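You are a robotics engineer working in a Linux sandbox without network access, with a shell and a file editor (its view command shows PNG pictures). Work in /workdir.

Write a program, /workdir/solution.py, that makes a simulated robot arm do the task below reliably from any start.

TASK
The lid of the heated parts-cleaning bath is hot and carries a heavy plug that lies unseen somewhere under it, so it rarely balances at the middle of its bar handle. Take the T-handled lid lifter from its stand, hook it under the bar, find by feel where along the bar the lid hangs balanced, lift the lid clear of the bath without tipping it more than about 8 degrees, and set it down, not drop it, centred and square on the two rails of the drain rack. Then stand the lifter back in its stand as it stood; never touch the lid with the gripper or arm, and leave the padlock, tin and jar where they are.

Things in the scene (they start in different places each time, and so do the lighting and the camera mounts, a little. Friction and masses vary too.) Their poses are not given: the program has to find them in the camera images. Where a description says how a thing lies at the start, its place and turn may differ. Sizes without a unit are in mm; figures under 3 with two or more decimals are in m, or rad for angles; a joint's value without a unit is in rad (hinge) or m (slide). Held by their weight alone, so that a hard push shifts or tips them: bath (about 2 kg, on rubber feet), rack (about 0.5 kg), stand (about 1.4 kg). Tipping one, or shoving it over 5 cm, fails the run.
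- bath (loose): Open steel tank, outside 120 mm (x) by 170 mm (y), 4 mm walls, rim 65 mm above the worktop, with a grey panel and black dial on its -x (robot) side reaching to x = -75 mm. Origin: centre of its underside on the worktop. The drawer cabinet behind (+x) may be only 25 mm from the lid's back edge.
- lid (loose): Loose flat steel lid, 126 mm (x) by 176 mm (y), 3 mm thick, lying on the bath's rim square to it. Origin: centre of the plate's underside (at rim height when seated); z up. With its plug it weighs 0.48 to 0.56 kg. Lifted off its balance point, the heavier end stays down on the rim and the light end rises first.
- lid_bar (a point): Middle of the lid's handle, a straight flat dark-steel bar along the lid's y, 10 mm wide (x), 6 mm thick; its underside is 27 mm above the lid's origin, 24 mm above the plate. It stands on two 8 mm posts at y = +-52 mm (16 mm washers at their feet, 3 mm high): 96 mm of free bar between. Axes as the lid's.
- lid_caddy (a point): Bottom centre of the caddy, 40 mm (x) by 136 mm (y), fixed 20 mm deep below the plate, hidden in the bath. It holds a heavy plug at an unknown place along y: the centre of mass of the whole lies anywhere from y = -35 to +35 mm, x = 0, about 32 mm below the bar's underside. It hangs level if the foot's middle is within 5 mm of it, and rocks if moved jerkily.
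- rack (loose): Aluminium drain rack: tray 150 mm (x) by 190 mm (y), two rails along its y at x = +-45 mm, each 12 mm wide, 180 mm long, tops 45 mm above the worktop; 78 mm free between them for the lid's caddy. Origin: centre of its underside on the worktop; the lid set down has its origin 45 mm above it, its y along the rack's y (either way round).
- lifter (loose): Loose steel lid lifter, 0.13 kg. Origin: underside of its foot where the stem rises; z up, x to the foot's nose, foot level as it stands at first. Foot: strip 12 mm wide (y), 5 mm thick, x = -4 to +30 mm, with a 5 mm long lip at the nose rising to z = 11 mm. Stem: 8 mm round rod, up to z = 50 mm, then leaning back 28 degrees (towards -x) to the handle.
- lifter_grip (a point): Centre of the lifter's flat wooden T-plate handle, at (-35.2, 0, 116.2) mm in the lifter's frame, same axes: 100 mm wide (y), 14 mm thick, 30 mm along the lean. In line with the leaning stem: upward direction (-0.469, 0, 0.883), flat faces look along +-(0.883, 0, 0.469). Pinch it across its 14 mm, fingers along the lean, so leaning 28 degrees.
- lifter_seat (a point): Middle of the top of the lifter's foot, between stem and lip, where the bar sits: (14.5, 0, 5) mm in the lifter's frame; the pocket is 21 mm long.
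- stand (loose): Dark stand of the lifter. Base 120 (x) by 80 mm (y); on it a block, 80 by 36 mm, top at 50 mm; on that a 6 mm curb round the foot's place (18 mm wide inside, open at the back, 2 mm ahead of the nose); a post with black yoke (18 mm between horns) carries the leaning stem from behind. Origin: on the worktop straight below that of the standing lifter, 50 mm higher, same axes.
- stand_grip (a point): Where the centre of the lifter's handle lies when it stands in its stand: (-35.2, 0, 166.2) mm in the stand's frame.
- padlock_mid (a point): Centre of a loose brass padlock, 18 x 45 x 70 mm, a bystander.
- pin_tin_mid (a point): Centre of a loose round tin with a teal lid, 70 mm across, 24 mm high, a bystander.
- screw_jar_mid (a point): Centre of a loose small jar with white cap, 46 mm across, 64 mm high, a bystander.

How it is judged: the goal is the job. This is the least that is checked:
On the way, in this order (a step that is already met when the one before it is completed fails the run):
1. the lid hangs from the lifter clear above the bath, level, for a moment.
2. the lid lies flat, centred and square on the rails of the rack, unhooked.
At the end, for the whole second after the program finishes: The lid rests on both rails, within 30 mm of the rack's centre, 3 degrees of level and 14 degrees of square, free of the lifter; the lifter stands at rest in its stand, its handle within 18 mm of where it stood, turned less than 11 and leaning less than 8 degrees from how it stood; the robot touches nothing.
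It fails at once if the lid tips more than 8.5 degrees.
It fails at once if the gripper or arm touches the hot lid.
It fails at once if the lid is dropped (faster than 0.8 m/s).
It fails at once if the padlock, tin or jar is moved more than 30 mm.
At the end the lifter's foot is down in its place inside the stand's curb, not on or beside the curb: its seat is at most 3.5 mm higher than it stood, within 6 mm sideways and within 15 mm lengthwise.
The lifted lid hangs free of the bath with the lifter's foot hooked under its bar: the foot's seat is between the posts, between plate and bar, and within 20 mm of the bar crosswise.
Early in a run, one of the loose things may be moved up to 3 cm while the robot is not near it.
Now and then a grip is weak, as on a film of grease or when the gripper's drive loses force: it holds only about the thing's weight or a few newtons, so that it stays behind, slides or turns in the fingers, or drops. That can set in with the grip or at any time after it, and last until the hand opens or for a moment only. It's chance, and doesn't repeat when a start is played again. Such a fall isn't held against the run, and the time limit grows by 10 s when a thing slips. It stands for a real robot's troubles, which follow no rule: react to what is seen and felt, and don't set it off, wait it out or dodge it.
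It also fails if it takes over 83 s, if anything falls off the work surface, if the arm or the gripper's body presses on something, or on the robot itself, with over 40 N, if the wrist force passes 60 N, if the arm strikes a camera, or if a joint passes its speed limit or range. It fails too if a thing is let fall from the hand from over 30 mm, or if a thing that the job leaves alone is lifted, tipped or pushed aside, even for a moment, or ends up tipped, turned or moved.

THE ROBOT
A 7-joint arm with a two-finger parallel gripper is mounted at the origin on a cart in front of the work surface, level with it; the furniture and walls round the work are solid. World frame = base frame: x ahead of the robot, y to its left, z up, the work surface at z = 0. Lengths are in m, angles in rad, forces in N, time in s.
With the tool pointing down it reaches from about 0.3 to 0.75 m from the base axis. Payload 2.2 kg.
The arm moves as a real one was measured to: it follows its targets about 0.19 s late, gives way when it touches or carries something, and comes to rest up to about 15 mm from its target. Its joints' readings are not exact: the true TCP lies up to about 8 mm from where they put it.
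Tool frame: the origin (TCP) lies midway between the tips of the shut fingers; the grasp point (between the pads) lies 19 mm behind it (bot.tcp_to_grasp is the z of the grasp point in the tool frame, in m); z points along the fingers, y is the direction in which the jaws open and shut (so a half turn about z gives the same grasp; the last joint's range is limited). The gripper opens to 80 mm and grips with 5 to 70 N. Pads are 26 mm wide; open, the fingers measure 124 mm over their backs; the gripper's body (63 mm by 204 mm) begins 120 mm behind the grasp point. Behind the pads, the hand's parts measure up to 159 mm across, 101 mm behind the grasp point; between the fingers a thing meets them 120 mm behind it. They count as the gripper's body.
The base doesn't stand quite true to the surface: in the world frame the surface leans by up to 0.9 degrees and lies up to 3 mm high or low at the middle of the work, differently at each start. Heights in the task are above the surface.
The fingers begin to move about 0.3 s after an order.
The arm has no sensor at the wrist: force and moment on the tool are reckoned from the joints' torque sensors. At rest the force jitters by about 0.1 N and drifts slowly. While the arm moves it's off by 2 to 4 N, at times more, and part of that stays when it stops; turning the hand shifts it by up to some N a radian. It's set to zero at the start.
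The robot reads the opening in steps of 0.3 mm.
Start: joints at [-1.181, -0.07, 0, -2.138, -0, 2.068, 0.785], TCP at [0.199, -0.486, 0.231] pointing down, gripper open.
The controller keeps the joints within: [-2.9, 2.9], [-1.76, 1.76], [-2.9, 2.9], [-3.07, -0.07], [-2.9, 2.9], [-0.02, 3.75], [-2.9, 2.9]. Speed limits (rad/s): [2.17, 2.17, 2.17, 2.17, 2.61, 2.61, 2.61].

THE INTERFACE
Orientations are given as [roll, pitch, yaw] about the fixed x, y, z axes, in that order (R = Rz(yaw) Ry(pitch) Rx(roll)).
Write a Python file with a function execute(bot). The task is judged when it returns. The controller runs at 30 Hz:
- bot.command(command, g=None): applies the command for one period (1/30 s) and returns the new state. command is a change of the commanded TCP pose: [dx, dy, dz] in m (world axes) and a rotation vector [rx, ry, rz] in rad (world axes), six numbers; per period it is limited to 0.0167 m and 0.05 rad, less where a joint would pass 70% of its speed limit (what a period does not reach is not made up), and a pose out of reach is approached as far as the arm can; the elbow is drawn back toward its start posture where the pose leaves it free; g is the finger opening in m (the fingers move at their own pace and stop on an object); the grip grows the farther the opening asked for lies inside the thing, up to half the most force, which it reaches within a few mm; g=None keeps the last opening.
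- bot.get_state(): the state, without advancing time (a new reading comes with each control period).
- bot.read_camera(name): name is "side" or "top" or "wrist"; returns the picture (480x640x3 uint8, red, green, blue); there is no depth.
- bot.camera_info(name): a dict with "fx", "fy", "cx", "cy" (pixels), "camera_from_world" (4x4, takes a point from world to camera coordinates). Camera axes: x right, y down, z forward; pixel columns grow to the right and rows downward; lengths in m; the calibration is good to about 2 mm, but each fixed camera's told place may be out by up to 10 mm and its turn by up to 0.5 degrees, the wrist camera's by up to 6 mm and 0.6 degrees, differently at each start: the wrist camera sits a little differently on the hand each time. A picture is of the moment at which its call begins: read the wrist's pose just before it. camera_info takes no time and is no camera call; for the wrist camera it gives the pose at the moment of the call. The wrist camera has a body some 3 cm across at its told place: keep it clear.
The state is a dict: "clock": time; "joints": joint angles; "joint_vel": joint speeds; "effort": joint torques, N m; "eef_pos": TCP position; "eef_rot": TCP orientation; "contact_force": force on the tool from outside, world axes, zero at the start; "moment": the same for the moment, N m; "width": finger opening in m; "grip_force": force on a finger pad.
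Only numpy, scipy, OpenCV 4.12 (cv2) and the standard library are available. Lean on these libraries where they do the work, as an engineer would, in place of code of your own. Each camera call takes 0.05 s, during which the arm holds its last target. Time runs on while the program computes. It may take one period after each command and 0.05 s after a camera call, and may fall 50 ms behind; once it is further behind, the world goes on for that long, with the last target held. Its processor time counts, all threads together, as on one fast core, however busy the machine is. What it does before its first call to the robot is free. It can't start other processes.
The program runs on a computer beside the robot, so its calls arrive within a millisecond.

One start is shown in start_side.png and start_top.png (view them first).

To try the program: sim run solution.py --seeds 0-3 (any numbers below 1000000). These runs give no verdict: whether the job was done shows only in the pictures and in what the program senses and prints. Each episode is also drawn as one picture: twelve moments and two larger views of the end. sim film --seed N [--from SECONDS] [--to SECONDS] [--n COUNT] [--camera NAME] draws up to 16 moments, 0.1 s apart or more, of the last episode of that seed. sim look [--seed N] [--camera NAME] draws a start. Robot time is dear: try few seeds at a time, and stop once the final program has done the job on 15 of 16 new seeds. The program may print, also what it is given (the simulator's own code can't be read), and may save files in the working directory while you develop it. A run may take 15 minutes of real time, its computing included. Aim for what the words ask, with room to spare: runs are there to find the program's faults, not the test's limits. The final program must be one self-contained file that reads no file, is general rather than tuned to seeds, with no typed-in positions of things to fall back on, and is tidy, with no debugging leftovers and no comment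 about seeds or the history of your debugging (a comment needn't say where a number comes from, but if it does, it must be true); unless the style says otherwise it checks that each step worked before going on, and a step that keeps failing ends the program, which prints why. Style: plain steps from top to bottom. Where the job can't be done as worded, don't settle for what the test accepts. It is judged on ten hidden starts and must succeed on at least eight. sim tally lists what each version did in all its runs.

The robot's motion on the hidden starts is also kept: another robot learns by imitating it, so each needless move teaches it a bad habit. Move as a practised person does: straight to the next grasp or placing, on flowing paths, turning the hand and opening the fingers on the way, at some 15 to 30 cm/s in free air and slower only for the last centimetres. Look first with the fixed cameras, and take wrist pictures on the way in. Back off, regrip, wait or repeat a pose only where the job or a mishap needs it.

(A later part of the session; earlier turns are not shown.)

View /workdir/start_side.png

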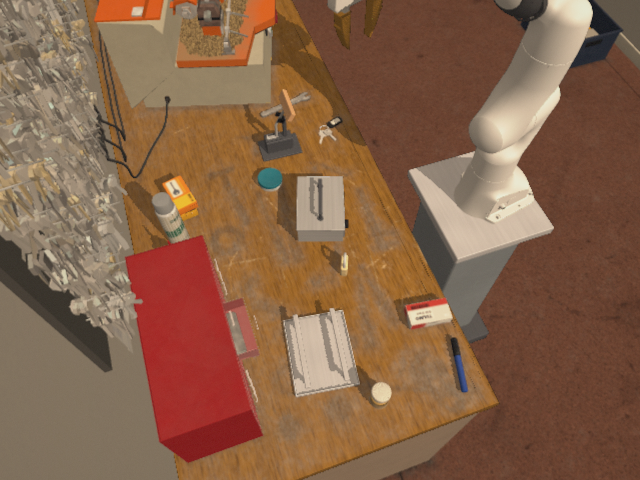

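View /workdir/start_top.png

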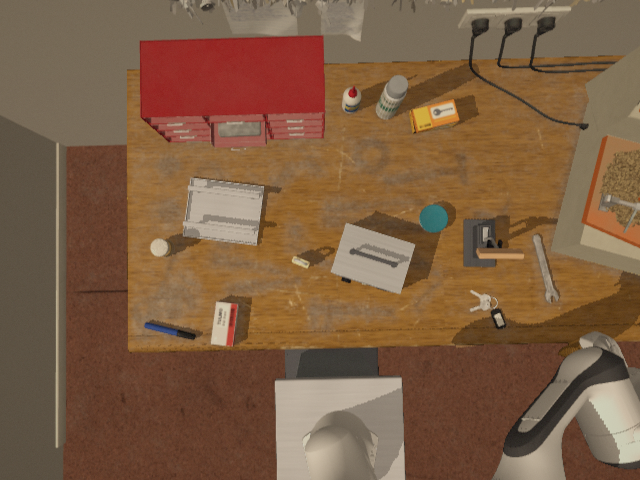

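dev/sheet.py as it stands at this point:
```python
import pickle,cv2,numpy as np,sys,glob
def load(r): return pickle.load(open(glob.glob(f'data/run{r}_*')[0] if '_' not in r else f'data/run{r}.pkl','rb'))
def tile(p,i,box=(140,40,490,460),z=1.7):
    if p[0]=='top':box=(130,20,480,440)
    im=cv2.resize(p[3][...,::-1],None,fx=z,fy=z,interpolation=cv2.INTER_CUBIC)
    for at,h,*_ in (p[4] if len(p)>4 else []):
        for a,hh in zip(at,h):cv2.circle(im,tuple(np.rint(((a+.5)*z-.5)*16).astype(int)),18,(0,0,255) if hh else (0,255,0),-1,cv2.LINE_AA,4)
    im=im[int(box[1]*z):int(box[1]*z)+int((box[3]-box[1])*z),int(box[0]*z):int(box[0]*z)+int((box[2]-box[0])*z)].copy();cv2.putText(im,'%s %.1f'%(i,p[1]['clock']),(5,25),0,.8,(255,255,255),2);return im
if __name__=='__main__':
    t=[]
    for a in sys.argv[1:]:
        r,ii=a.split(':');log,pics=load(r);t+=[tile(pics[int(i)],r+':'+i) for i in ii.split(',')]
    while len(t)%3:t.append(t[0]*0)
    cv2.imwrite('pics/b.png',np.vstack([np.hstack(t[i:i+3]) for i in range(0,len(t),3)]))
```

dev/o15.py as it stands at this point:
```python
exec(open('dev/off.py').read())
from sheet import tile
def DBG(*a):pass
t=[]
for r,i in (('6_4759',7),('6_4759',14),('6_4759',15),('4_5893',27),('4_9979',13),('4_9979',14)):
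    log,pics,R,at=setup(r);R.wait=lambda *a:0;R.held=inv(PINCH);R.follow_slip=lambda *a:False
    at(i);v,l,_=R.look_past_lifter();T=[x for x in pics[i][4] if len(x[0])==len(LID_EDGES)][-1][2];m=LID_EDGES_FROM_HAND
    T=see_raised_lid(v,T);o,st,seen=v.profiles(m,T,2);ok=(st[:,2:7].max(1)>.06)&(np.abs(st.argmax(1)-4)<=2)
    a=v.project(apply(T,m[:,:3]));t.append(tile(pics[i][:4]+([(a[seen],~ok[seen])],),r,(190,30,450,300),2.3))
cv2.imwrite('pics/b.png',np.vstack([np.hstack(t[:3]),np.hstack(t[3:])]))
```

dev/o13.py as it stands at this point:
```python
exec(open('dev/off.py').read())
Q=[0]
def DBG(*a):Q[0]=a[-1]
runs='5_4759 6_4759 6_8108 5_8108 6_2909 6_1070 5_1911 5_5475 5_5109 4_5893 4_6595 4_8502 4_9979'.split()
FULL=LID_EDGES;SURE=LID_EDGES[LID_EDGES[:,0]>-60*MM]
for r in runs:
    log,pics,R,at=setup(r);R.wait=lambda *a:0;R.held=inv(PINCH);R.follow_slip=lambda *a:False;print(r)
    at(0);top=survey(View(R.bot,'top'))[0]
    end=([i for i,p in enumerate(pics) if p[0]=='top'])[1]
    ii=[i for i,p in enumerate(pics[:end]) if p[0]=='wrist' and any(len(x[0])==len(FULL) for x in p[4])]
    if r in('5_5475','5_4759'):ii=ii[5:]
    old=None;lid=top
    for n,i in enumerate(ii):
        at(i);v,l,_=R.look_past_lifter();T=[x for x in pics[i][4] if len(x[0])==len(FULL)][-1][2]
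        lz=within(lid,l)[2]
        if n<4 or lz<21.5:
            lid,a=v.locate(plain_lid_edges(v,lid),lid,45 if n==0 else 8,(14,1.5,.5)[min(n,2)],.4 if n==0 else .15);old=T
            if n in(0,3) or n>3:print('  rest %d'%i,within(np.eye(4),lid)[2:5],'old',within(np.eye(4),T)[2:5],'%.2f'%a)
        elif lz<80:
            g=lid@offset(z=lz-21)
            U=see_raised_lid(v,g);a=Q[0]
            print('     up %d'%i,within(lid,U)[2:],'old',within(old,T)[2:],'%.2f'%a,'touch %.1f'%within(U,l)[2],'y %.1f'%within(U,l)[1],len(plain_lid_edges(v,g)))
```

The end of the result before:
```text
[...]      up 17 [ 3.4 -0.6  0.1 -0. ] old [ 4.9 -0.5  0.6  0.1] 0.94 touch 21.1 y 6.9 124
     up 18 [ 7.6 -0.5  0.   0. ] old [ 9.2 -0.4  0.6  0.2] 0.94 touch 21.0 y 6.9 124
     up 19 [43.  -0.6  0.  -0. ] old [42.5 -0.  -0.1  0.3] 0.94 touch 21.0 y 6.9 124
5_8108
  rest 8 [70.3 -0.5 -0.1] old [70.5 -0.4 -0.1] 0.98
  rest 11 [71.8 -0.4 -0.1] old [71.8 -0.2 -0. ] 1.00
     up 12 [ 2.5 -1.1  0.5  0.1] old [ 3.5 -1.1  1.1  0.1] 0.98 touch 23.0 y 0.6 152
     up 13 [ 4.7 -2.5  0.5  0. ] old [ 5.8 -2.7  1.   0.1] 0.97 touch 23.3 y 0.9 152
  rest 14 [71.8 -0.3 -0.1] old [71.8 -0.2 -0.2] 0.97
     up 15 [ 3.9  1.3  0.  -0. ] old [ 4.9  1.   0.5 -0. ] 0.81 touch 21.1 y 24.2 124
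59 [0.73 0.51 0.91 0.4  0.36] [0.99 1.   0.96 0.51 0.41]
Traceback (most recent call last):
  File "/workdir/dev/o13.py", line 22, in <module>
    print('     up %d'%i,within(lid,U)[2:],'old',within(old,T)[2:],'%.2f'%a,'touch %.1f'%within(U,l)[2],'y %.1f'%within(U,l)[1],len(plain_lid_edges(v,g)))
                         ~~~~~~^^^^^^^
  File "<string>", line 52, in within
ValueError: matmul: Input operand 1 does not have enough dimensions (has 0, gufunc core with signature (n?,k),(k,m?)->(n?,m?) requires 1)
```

```bash
cd /workdir && export OPENBLAS_NUM_THREADS=1; sed -i 's/> np.abs(points) - 10 \* MM))/> np.abs(points)))/' dev/work.py; sed -i 's/U=see_raised_lid(v,g);a=Q\[0\]/U=see_raised_lid(v,g);a=Q[0];U=g if U is None else U/; s/if n in(0,3) or n>3:/if 1:/' dev/o13.py; python3 dev/o13.py; cat > dev/o15.py <<'E'
exec(open('dev/off.py').read())
from sheet import tile
def DBG(*a):pass
t=[]
for r,ii in (('5_4759',(22,23,24)),('6_4759',(7,8,9))):
    log,pics,R,at=setup(r);R.wait=lambda *a:0;R.held=inv(PINCH);R.follow_slip=lambda *a:False
    at(0);T=survey(View(R.bot,'top'))[0]
    for n,i in enumerate(ii):
        at(i);v,l,_=R.look_past_lifter();m=plain_lid_edges(v,T)
        T,_=v.locate(m,T,45 if n==0 else 8,(14,1.5,.5)[n],.4 if n==0 else .15);o,st,seen=v.profiles(m,T,2);ok=(st[:,2:7].max(1)>.06)&(np.abs(st.argmax(1)-4)<=2)
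        a=v.project(apply(T,m[:,:3]));t.append(tile(pics[i][:4]+([(a[seen],~ok[seen])],),r,(190,0,450,290),2.3))
cv2.imwrite('pics/b.png',np.vstack([np.hstack(t[:3]),np.hstack(t[3:])]))
E
python3 dev/o15.py
```

View /workdir/pics/b.png

```text
5_4759
  rest 22 [69.4  0.  -0.8] old [67.1 -0.9 -1.9] 0.61
  rest 23 [69.3 -0.1 -0.8] old [66.6 -1.  -1.5] 0.90
  rest 24 [69.1 -0.2 -0.8] old [65.9 -0.8 -1.1] 0.88
  rest 25 [69.  -0.3 -0.8] old [65.9 -0.6 -1.1] 0.93
     up 26 [ 3.6 -5.6 -0.3  0.7] old [ 8.  -5.1 -0.3  1. ] 0.75 touch 19.0 y -1.6 152
  rest 27 [69.3 -0.2 -0.8] old [65.8 -0.3 -1.4] 0.80
  rest 28 [69.6 -0.2 -0.9] old [70.4  0.6 -1.3] 0.81
     up 29 [41.9  0.2 -0.2  0.1] old [39.  -0.2 -1.  -0. ] 0.83 touch 19.4 y 21.4 124
6_4759
  rest 7 [63.7 -0.2 -1.2] old [66.4 -0.6 -1.9] 0.72
  rest 8 [66.8 -0.4 -1.3] old [65.9 -1.1 -1.4] 0.89
  rest 9 [66.7 -0.5 -1.2] old [65.2 -1.  -1.1] 0.93
  rest 10 [66.6 -0.6 -1.2] old [65.3 -0.9 -1.3] 0.99
     up 11 [ 6.1 -3.8  0.   0.2] old [ 6.  -3.4 -0.   0.4] 0.97 touch 21.9 y 1.2 152
  rest 12 [66.7 -0.7 -1.2] old [65.7 -1.  -1.4] 0.95
     up 13 [ 4.9 -0.4  0.2 -0.1] old [ 4.7 -1.1  0.1 -0.6] 0.75 touch 22.6 y 22.1 124
     up 14 [ 9.8 -0.6  0.2 -0.1] old [ 9.6 -1.1  0.2 -0.5] 0.81 touch 23.0 y 22.0 124
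     up 15 [45.7 -0.5  0.1 -0.1] old [43.7 -1.6 -0.3 -0.8] 0.78 touch 22.1 y 21.9 124
6_8108
  rest 7 [70.2 -0.4 -0.1] old [70.5 -0.4 -0.1] 0.97
  rest 8 [71.5 -0.5 -0.1] old [71.4 -0.5 -0.1] 0.97
  rest 9 [71.5 -0.4 -0.1] old [71.5 -0.3 -0. ] 0.99
  rest 10 [71.6 -0.3 -0.1] old [71.6 -0.1 -0. ] 1.00
     up 11 [ 5.  -3.1  0.1  0. ] old [ 5.6 -3.3  0.3 -0. ] 0.99 touch 20.7 y -0.3 152
  rest 12 [71.7 -0.3 -0.1] old [71.6 -0.1 -0.2] 1.00
     up 13 [ 4.2  2.9 -0.  -0. ] old [ 4.8  2.7  0.1 -0.1] 0.83 touch 19.7 y 21.7 124
  rest 14 [71.6 -0.3 -0.1] old [71.8 -0.3 -0.2] 0.81
     up 15 [4.4 2.9 0.1 0.1] old [5.6 2.8 0.4 0.3] 1.00 touch 20.0 y 11.4 152
  rest 16 [72.1 -0.3 -0.2] old [72.1 -0.5 -0.2] 0.97
     up 17 [ 4.  -0.7  0.1  0.1] old [ 4.9 -0.5  0.6  0.1] 0.94 touch 20.1 y 6.2 152
     up 18 [ 8.3 -0.6  0.1  0.1] old [ 9.2 -0.4  0.6  0.2] 0.95 touch 19.9 y 6.2 152
     up 19 [43.3 -0.4  0.1  0.3] old [42.5 -0.  -0.1  0.3] 1.00 touch 20.4 y 6.5 152
5_8108
  rest 8 [70.3 -0.5 -0.1] old [70.5 -0.4 -0.1] 0.98
  rest 9 [71.6 -0.5 -0.1] old [71.6 -0.5 -0.1] 0.98
  rest 10 [71.7 -0.4 -0.1] old [71.7 -0.4 -0. ] 1.00
  rest 11 [71.8 -0.4 -0.1] old [71.8 -0.2 -0. ] 1.00
     up 12 [ 2.5 -1.1  0.5  0.1] old [ 3.5 -1.1  1.1  0.1] 0.98 touch 23.0 y 0.6 152
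     up 13 [ 4.7 -2.5  0.5  0. ] old [ 5.8 -2.7  1.   0.1] 0.97 touch 23.3 y 0.9 152
  rest 14 [71.8 -0.3 -0.1] old [71.8 -0.2 -0.2] 0.97
     up 15 [ 3.9  1.3  0.  -0. ] old [ 4.9  1.   0.5 -0. ] 0.81 touch 21.1 y 24.2 124
     up 16 [44. -0. -0.  0.] old [45.7 17.2  2.8 -1.6] 0.08 touch 21.0 y 22.3 124
6_2909
  rest 7 [73.3 -0.7 -1.2] old [73.2 -0.7 -1.1] 0.92
  rest 8 [74.8 -0.9 -1.3] old [73.8 -1.3 -1.5] 0.99
  rest 9 [74.7 -1.  -1.3] old [73.5 -1.4 -1.5] 0.88
  rest 10 [74.6 -1.1 -1.3] old [73.3 -1.4 -1.4] 0.98
     up 11 [ 3.9  3.3 -0.1 -0.4] old [ 5.4  3.6  0.  -0.5] 0.92 touch 20.3 y -1.0 152
  rest 12 [74.  -1.1 -1.2] old [73.3 -1.3 -1.5] 0.91
     up 13 [ 3.7 -0.2  0.   0. ] old [ 5.2 -0.   0.5  0. ] 0.93 touch 20.7 y -17.3 152
     up 14 [ 8.1  0.  -0.   0. ] old [9.3 0.1 0.4 0.1] 0.92 touch 20.7 y -17.3 152
     up 15 [43.5  0.  -0.1 -0. ] old [43.6  0.1  0.1  0. ] 0.92 touch 20.6 y -17.2 152
6_1070
  rest 7 [69.  -0.4 -0.3] old [68.8 -0.5 -0.3] 0.93
  rest 8 [69.7 -0.4 -0.4] old [69.2 -0.5 -0.5] 0.98
  rest 9 [69.6 -0.4 -0.4] old [69.2 -0.4 -0.4] 0.92
  rest 10 [69.6 -0.4 -0.4] old [69.1 -0.4 -0.4] 0.97
     up 11 [ 4.1 -0.4  0.2  0. ] old [ 4.9 -0.4  0.5  0. ] 0.95 touch 21.3 y -0.2 152
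     up 12 [ 8.6 -0.4  0.2  0. ] old [ 9.  -0.4  0.5  0. ] 0.94 touch 20.8 y -0.1 152
     up 13 [43.8 -0.6  0.2 -0. ] old [43.6 -0.6  0.3 -0. ] 0.94 touch 20.8 y -0.2 152
5_1911
  rest 8 [70.  -0.4 -1.1] old [70.7 -0.3 -1.1] 0.95
  rest 9 [71.3 -0.3 -1.2] old [71.8 -0.2 -1.2] 0.94
  rest 10 [71.3 -0.2 -1.1] old [71.6 -0.1 -1. ] 0.93
  rest 11 [71.4 -0.2 -1.1] old [71.9 -0.  -1.1] 0.95
     up 12 [3.  0.8 0.1 0.2] old [2.2 0.6 0.2 0.2] 1.00 touch 23.1 y 0.5 152
     up 13 [ 6.5  3.3  0.1 -0.1] old [ 5.5  3.1  0.1 -0.1] 1.00 touch 22.7 y 0.4 152
  rest 14 [71.6 -0.2 -1.2] old [72.1  0.  -1.2] 1.00
     up 15 [ 3.5 -0.5  0.2 -0.4] old [ 1.8 -0.7  0.1 -0.4] 0.95 touch 22.9 y -16.3 152
     up 16 [ 5.  -1.7  0.7 -0.3] old [ 4.7 -1.8  1.  -0.2] 0.92 touch 24.1 y -16.3 152
  rest 17 [71.6 -0.1 -1.2] old [72.4  0.2 -1.2] 0.96
     up 18 [ 4.2 -0.6  0.7 -0.3] old [ 3.3 -0.9  1.1 -0.3] 0.95 touch 23.9 y -12.2 152
     up 19 [ 5.7 -0.5  0.7  0.1] old [ 5.1 -0.9  1.1 -0. ] 0.95 touch 24.6 y -11.9 152
     up 20 [41.7 -0.8  0.6 -0.2] old [42.9 -1.2  1.7 -0.1] 0.95 touch 23.9 y -12.2 152
5_5475
  rest 22 [67.5 -0.3 -0.6] old [67.6 -0.5 -0.8] 0.89
  rest 23 [68.2 -0.5 -0.6] old [69.  -0.8 -0.7] 0.94
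  rest 24 [68.1 -0.6 -0.7] old [68.8 -0.7 -0.6] 0.90
  rest 25 [68.2 -0.6 -0.7] old [68.9 -0.7 -0.7] 0.95
     up 26 [ 5.5  3.2 -0.  -0.2] old [ 5.7  3.3 -0.  -0.2] 0.95 touch 21.3 y -1.2 152
  rest 27 [68.5 -0.6 -0.8] old [69.1 -0.3 -1.1] 0.92
     up 28 [ 4.1 -1.9 -0.2  0.2] old [ 3.7 -2.1  0.2  0.4] 0.91 touch 20.6 y -20.4 152
  rest 29 [69.3 -0.5 -1.1] old [69.   0.1 -1.5] 0.77
     up 30 [ 3.6  0.4 -0.   0.3] old [ 4.1  0.1  0.5 -0. ] 0.90 touch 21.1 y -13.2 152
     up 31 [41.8 -0.1  0.1  0.6] old [42.3 -0.6  0.5  0. ] 0.96 touch 21.6 y -13.3 152
5_5109
  rest 21 [66.3 -1.   0. ] old [66.8 -1.   0. ] 0.93
  rest 22 [68. -1. -0.] old [68.1 -1.1 -0.1] 0.98
  rest 23 [68.1 -1.1 -0. ] old [68.3 -1.1 -0. ] 0.96
  rest 24 [68.3 -1.1 -0.2] old [68.4 -1.  -0.1] 0.98
     up 25 [ 4.5 -2.4  0.2 -0.2] old [ 5.  -2.3  0.4 -0.2] 1.00 touch 21.6 y 0.5 152
  rest 26 [68.3 -1.1 -0.1] old [68.5 -1.  -0.2] 0.97
     up 27 [ 3.3 -1.   0.3 -0.1] old [ 4.3 -1.1  1.1 -0. ] 0.97 touch 22.2 y 17.6 152
     up 28 [43.3 -0.9  0.2 -0.1] old [43.3 -1.   0.9 -0. ] 0.95 touch 22.4 y 17.6 152
4_5893
  rest 21 [70.5  0.2 -1. ] old [71.2  0.1 -1. ] 0.93
  rest 22 [72.3  0.1 -1. ] old [72.4  0.  -1. ] 0.97
  rest 23 [72.5  0.1 -1.1] old [72.9  0.1 -1.1] 0.92
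  rest 24 [72.9  0.2 -1.1] old [73.2  0.3 -1.2] 0.95
     up 25 [ 5.8 -3.5 -0.1  0.1] old [ 7.4 -3.7  0.4  0.1] 0.99 touch 19.7 y 1.7 152
  rest 26 [73.2  0.2 -1.1] old [73.7  0.4 -1.2] 1.00
     up 27 [ 2.5  0.   0.  -0. ] old [ 3.8 -0.6  0.5 -0.2] 0.81 touch 21.5 y 22.7 124
     up 28 [43.6  0.  -0.   0. ] old [42.6 -0.9 -0.4 -0.4] 0.78 touch 21.0 y 22.7 124
4_6595
  rest 7 [70.1 -0.1 -0.5] old [70.8 -0.3 -0.4] 0.99
  rest 8 [71.3 -0.3 -0.5] old [72.4 -0.5 -0.5] 1.00
  rest 9 [71.5 -0.3 -0.5] old [72.6 -0.5 -0.4] 0.98
  rest 10 [71.6 -0.4 -0.5] old [72.5 -0.5 -0.4] 1.00
     up 11 [ 2.  -0.9  0.6 -0.1] old [ 2.7 -0.9  1.3 -0. ] 0.97 touch 23.6 y 0.6 152
     up 12 [ 5.  -1.2  0.6 -0.2] old [ 5.2 -1.   1.2 -0.1] 0.97 touch 23.3 y 0.8 152
     up 13 [41.5 -1.   0.6 -0.1] old [42.2 -0.9  1.7 -0. ] 0.97 touch 23.1 y 0.8 152
4_8502
  rest 7 [67.4 -0.1 -0.5] old [67.1 -0.2 -0.5] 0.97
  rest 8 [67.5 -0.1 -0.5] old [67.9 -0.1 -0.7] 0.99
  rest 9 [67.6 -0.  -0.7] old [67.8 -0.  -0.9] 0.92
  rest 10 [67.5 -0.  -0.7] old [67.7  0.1 -0.7] 1.00
     up 11 [3.8 1.9 0.1 0. ] old [4.4 1.8 0.3 0. ] 1.00 touch 21.2 y -0.1 152
  rest 12 [67.4  0.  -0.6] old [67.9  0.2 -0.5] 0.96
     up 13 [ 4.3 -2.8 -0.1  0. ] old [ 4.2 -3.  -0.1  0. ] 0.96 touch 20.5 y -11.3 152
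  rest 14 [67.4  0.1 -0.7] old [67.7  0.2 -0.6] 0.97
     up 15 [ 3.5  2.3  0.1 -0. ] old [ 3.9  2.2  0.2 -0.1] 0.95 touch 21.1 y 0.3 152
  rest 16 [67.3  0.1 -0.7] old [67.5  0.2 -0.6] 0.99
     up 17 [ 3.2  1.4  0.1 -0.1] old [ 4.   1.3  0.4 -0.1] 0.97 touch 21.5 y -1.0 152
     up 18 [43.8  1.3  0.   0.2] old [43.1  1.3 -0.   0.1] 0.98 touch 20.9 y -1.0 152
4_9979
  rest 7 [70.6 -0.3 -0.2] old [71.1 -0.4 -0.2] 0.95
  rest 8 [72.  -0.4 -0.3] old [72.1 -0.4 -0.3] 0.98
  rest 9 [72.  -0.4 -0.4] old [72.4 -0.2 -0.4] 0.98
  rest 10 [72.1 -0.4 -0.4] old [72.6 -0.1 -0.4] 0.98
     up 11 [ 5.6 -3.9 -0.1  0.3] old [ 6.7 -3.9  0.2  0.4] 0.97 touch 20.3 y 1.2 152
  rest 12 [72.  -0.2 -0.4] old [72.6  0.1 -0.4] 0.89
     up 13 [ 3.1  0.2  0.1 -0. ] old [4.  1.  0.6 0.7] 0.86 touch 21.5 y 22.9 124
     up 14 [43.1  0.1  0.  -0. ] old [42.1  0.7  0.3  0.7] 0.86 touch 21.3 y 22.9 124
```

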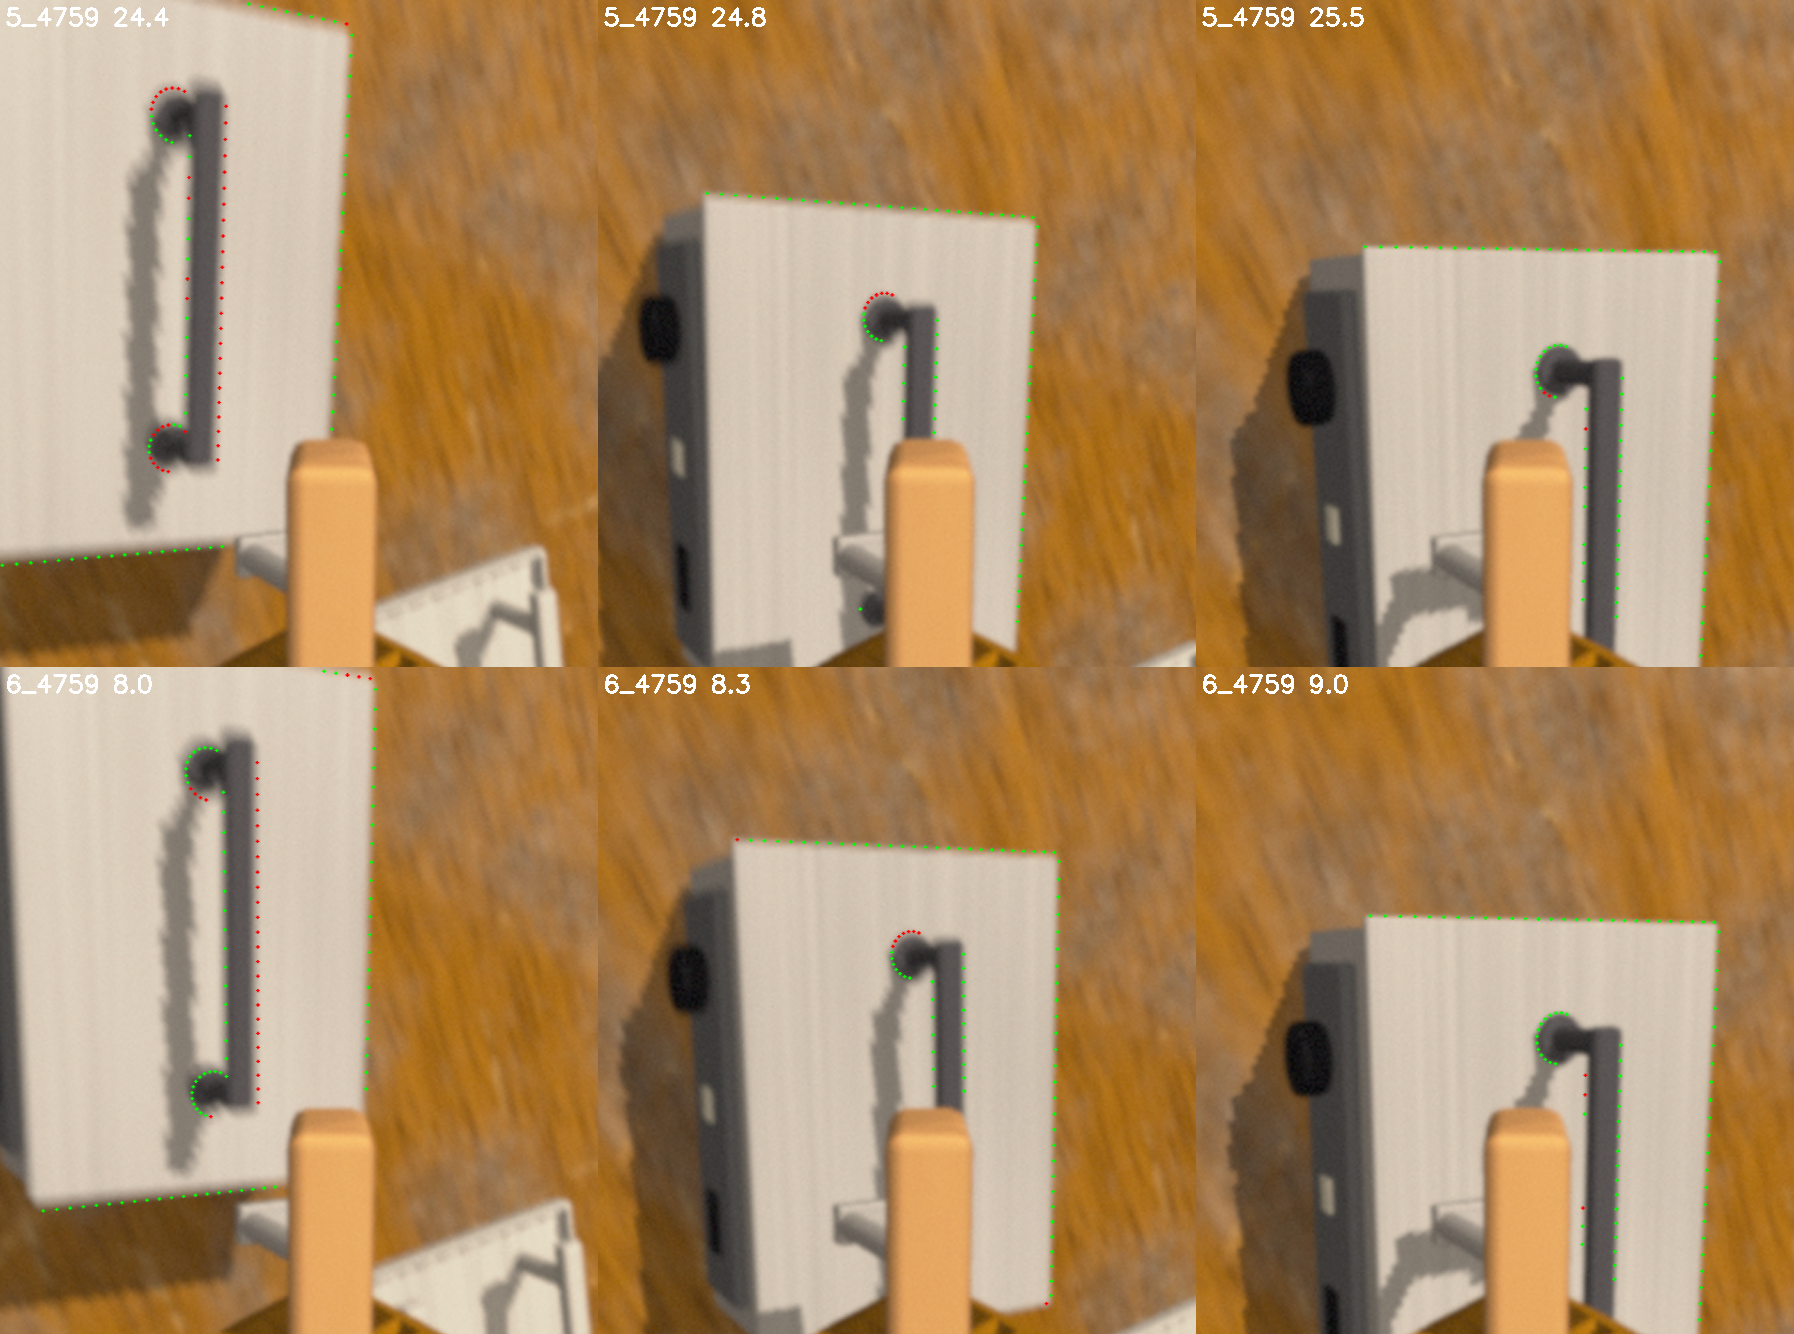

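```bash
cd /workdir && export OPENBLAS_NUM_THREADS=1; cat > dev/o16.py <<'E'
exec(open('dev/off.py').read())
def DBG(*a):pass
runs='7_4479 5_4759 6_4759 6_8108 6_2909 6_1070 5_1911 5_5475 5_5109 4_5893 4_6595 4_8502 4_9979'.split()
V=[((14,1.5,.5),(.4,.15,.15)),((14,3,3),(.4,.4,.4)),((14,3,3),(.4,.15,.15)),((14,3,1.5),(.4,.3,.3)),((14,5,5),(.4,1,1))]
for r in runs:
    log,pics,R,at=setup(r);R.wait=lambda *a:0;R.held=inv(PINCH);R.follow_slip=lambda *a:False
    at(0);top=survey(View(R.bot,'top'))[0]
    ii=[i for i,p in enumerate(pics) if p[0]=='wrist' and any(len(x[0])==len(LID_EDGES) for x in p[4])]
    if r in('5_5475','5_4759'):ii=ii[5:]
    ref=[x for x in pics[ii[2]][4] if len(x[0])==len(LID_EDGES)][-1][2][2,3]*1e3 if r!='7_4479' else 70.3
    out=[]
    for hs,ts in V:
        T=top
        for n,i in enumerate(ii[:3]):
            at(i);v,l,_=R.look_past_lifter();T,a=v.locate(plain_lid_edges(v,T),T,45 if n==0 else 8,hs[n],ts[n])
        out.append('%5.1f (%4.1f %4.1f)'%(T[2,3]*1e3-ref,*within(np.eye(4),T)[3:5]))
    print(r,*out)
E
python3 dev/o16.py
```

```text
7_4479  -0.7 (-0.3 -1.1)  -0.7 (-0.2 -1.1)  -0.8 (-0.3 -1.1)  -0.5 (-0.3 -1.1)  -0.5 (-0.2 -1.1)
5_4759   3.1 (-0.2 -0.8)  -0.5 (-0.7 -1.1)   0.6 (-0.3 -0.9)   1.1 (-0.6 -1.0)  -1.0 (-0.7 -1.2)
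6_4759   1.4 (-0.5 -1.2)   0.8 (-1.0 -1.1)   1.0 (-0.6 -1.2)   2.1 (-0.9 -1.0)   0.8 (-1.0 -1.1)
6_8108  -0.0 (-0.4 -0.1)   0.3 (-0.3  0.0)   0.0 (-0.4 -0.1)   0.2 (-0.3 -0.0)   0.3 (-0.3  0.0)
6_2909   1.2 (-1.0 -1.3)   0.5 (-1.3 -1.4)   1.1 (-1.0 -1.3)   0.7 (-1.3 -1.4)   0.3 (-1.3 -1.5)
6_1070   0.4 (-0.4 -0.4)   0.3 (-0.4 -0.4)   0.3 (-0.4 -0.4)   0.4 (-0.4 -0.4)   0.5 (-0.4 -0.3)
5_1911  -0.3 (-0.2 -1.1)   0.3 (-0.1 -1.0)  -0.3 (-0.2 -1.1)   0.2 (-0.1 -1.0)   0.6 (-0.1 -1.0)
5_5475  -0.7 (-0.6 -0.7)  -1.1 (-0.8 -0.8)  -0.7 (-0.6 -0.7)  -1.0 (-0.7 -0.8)  -0.7 (-0.7 -0.7)
5_5109  -0.2 (-1.1 -0.0)   0.2 (-1.2  0.0)   0.1 (-1.1 -0.0)   0.2 (-1.2 -0.0)   0.2 (-1.2  0.0)
4_5893  -0.4 ( 0.1 -1.1)   2.8 ( 0.2 -0.8)   2.1 ( 0.2 -0.9)   1.3 ( 0.2 -0.9)   3.1 ( 0.2 -0.7)
4_6595  -1.1 (-0.3 -0.5)  -0.6 (-0.4 -0.4)  -0.7 (-0.3 -0.4)  -0.6 (-0.4 -0.4)  -0.4 (-0.4 -0.4)
4_8502  -0.2 (-0.0 -0.7)  -1.1 (-0.0 -0.9)  -0.3 (-0.0 -0.7)  -0.7 (-0.0 -0.9)  -1.2 (-0.0 -1.0)
4_9979  -0.4 (-0.4 -0.4)  -0.5 (-0.3 -0.4)  -0.2 (-0.4 -0.3)  -0.6 (-0.3 -0.4)  -0.6 (-0.3 -0.4)
```

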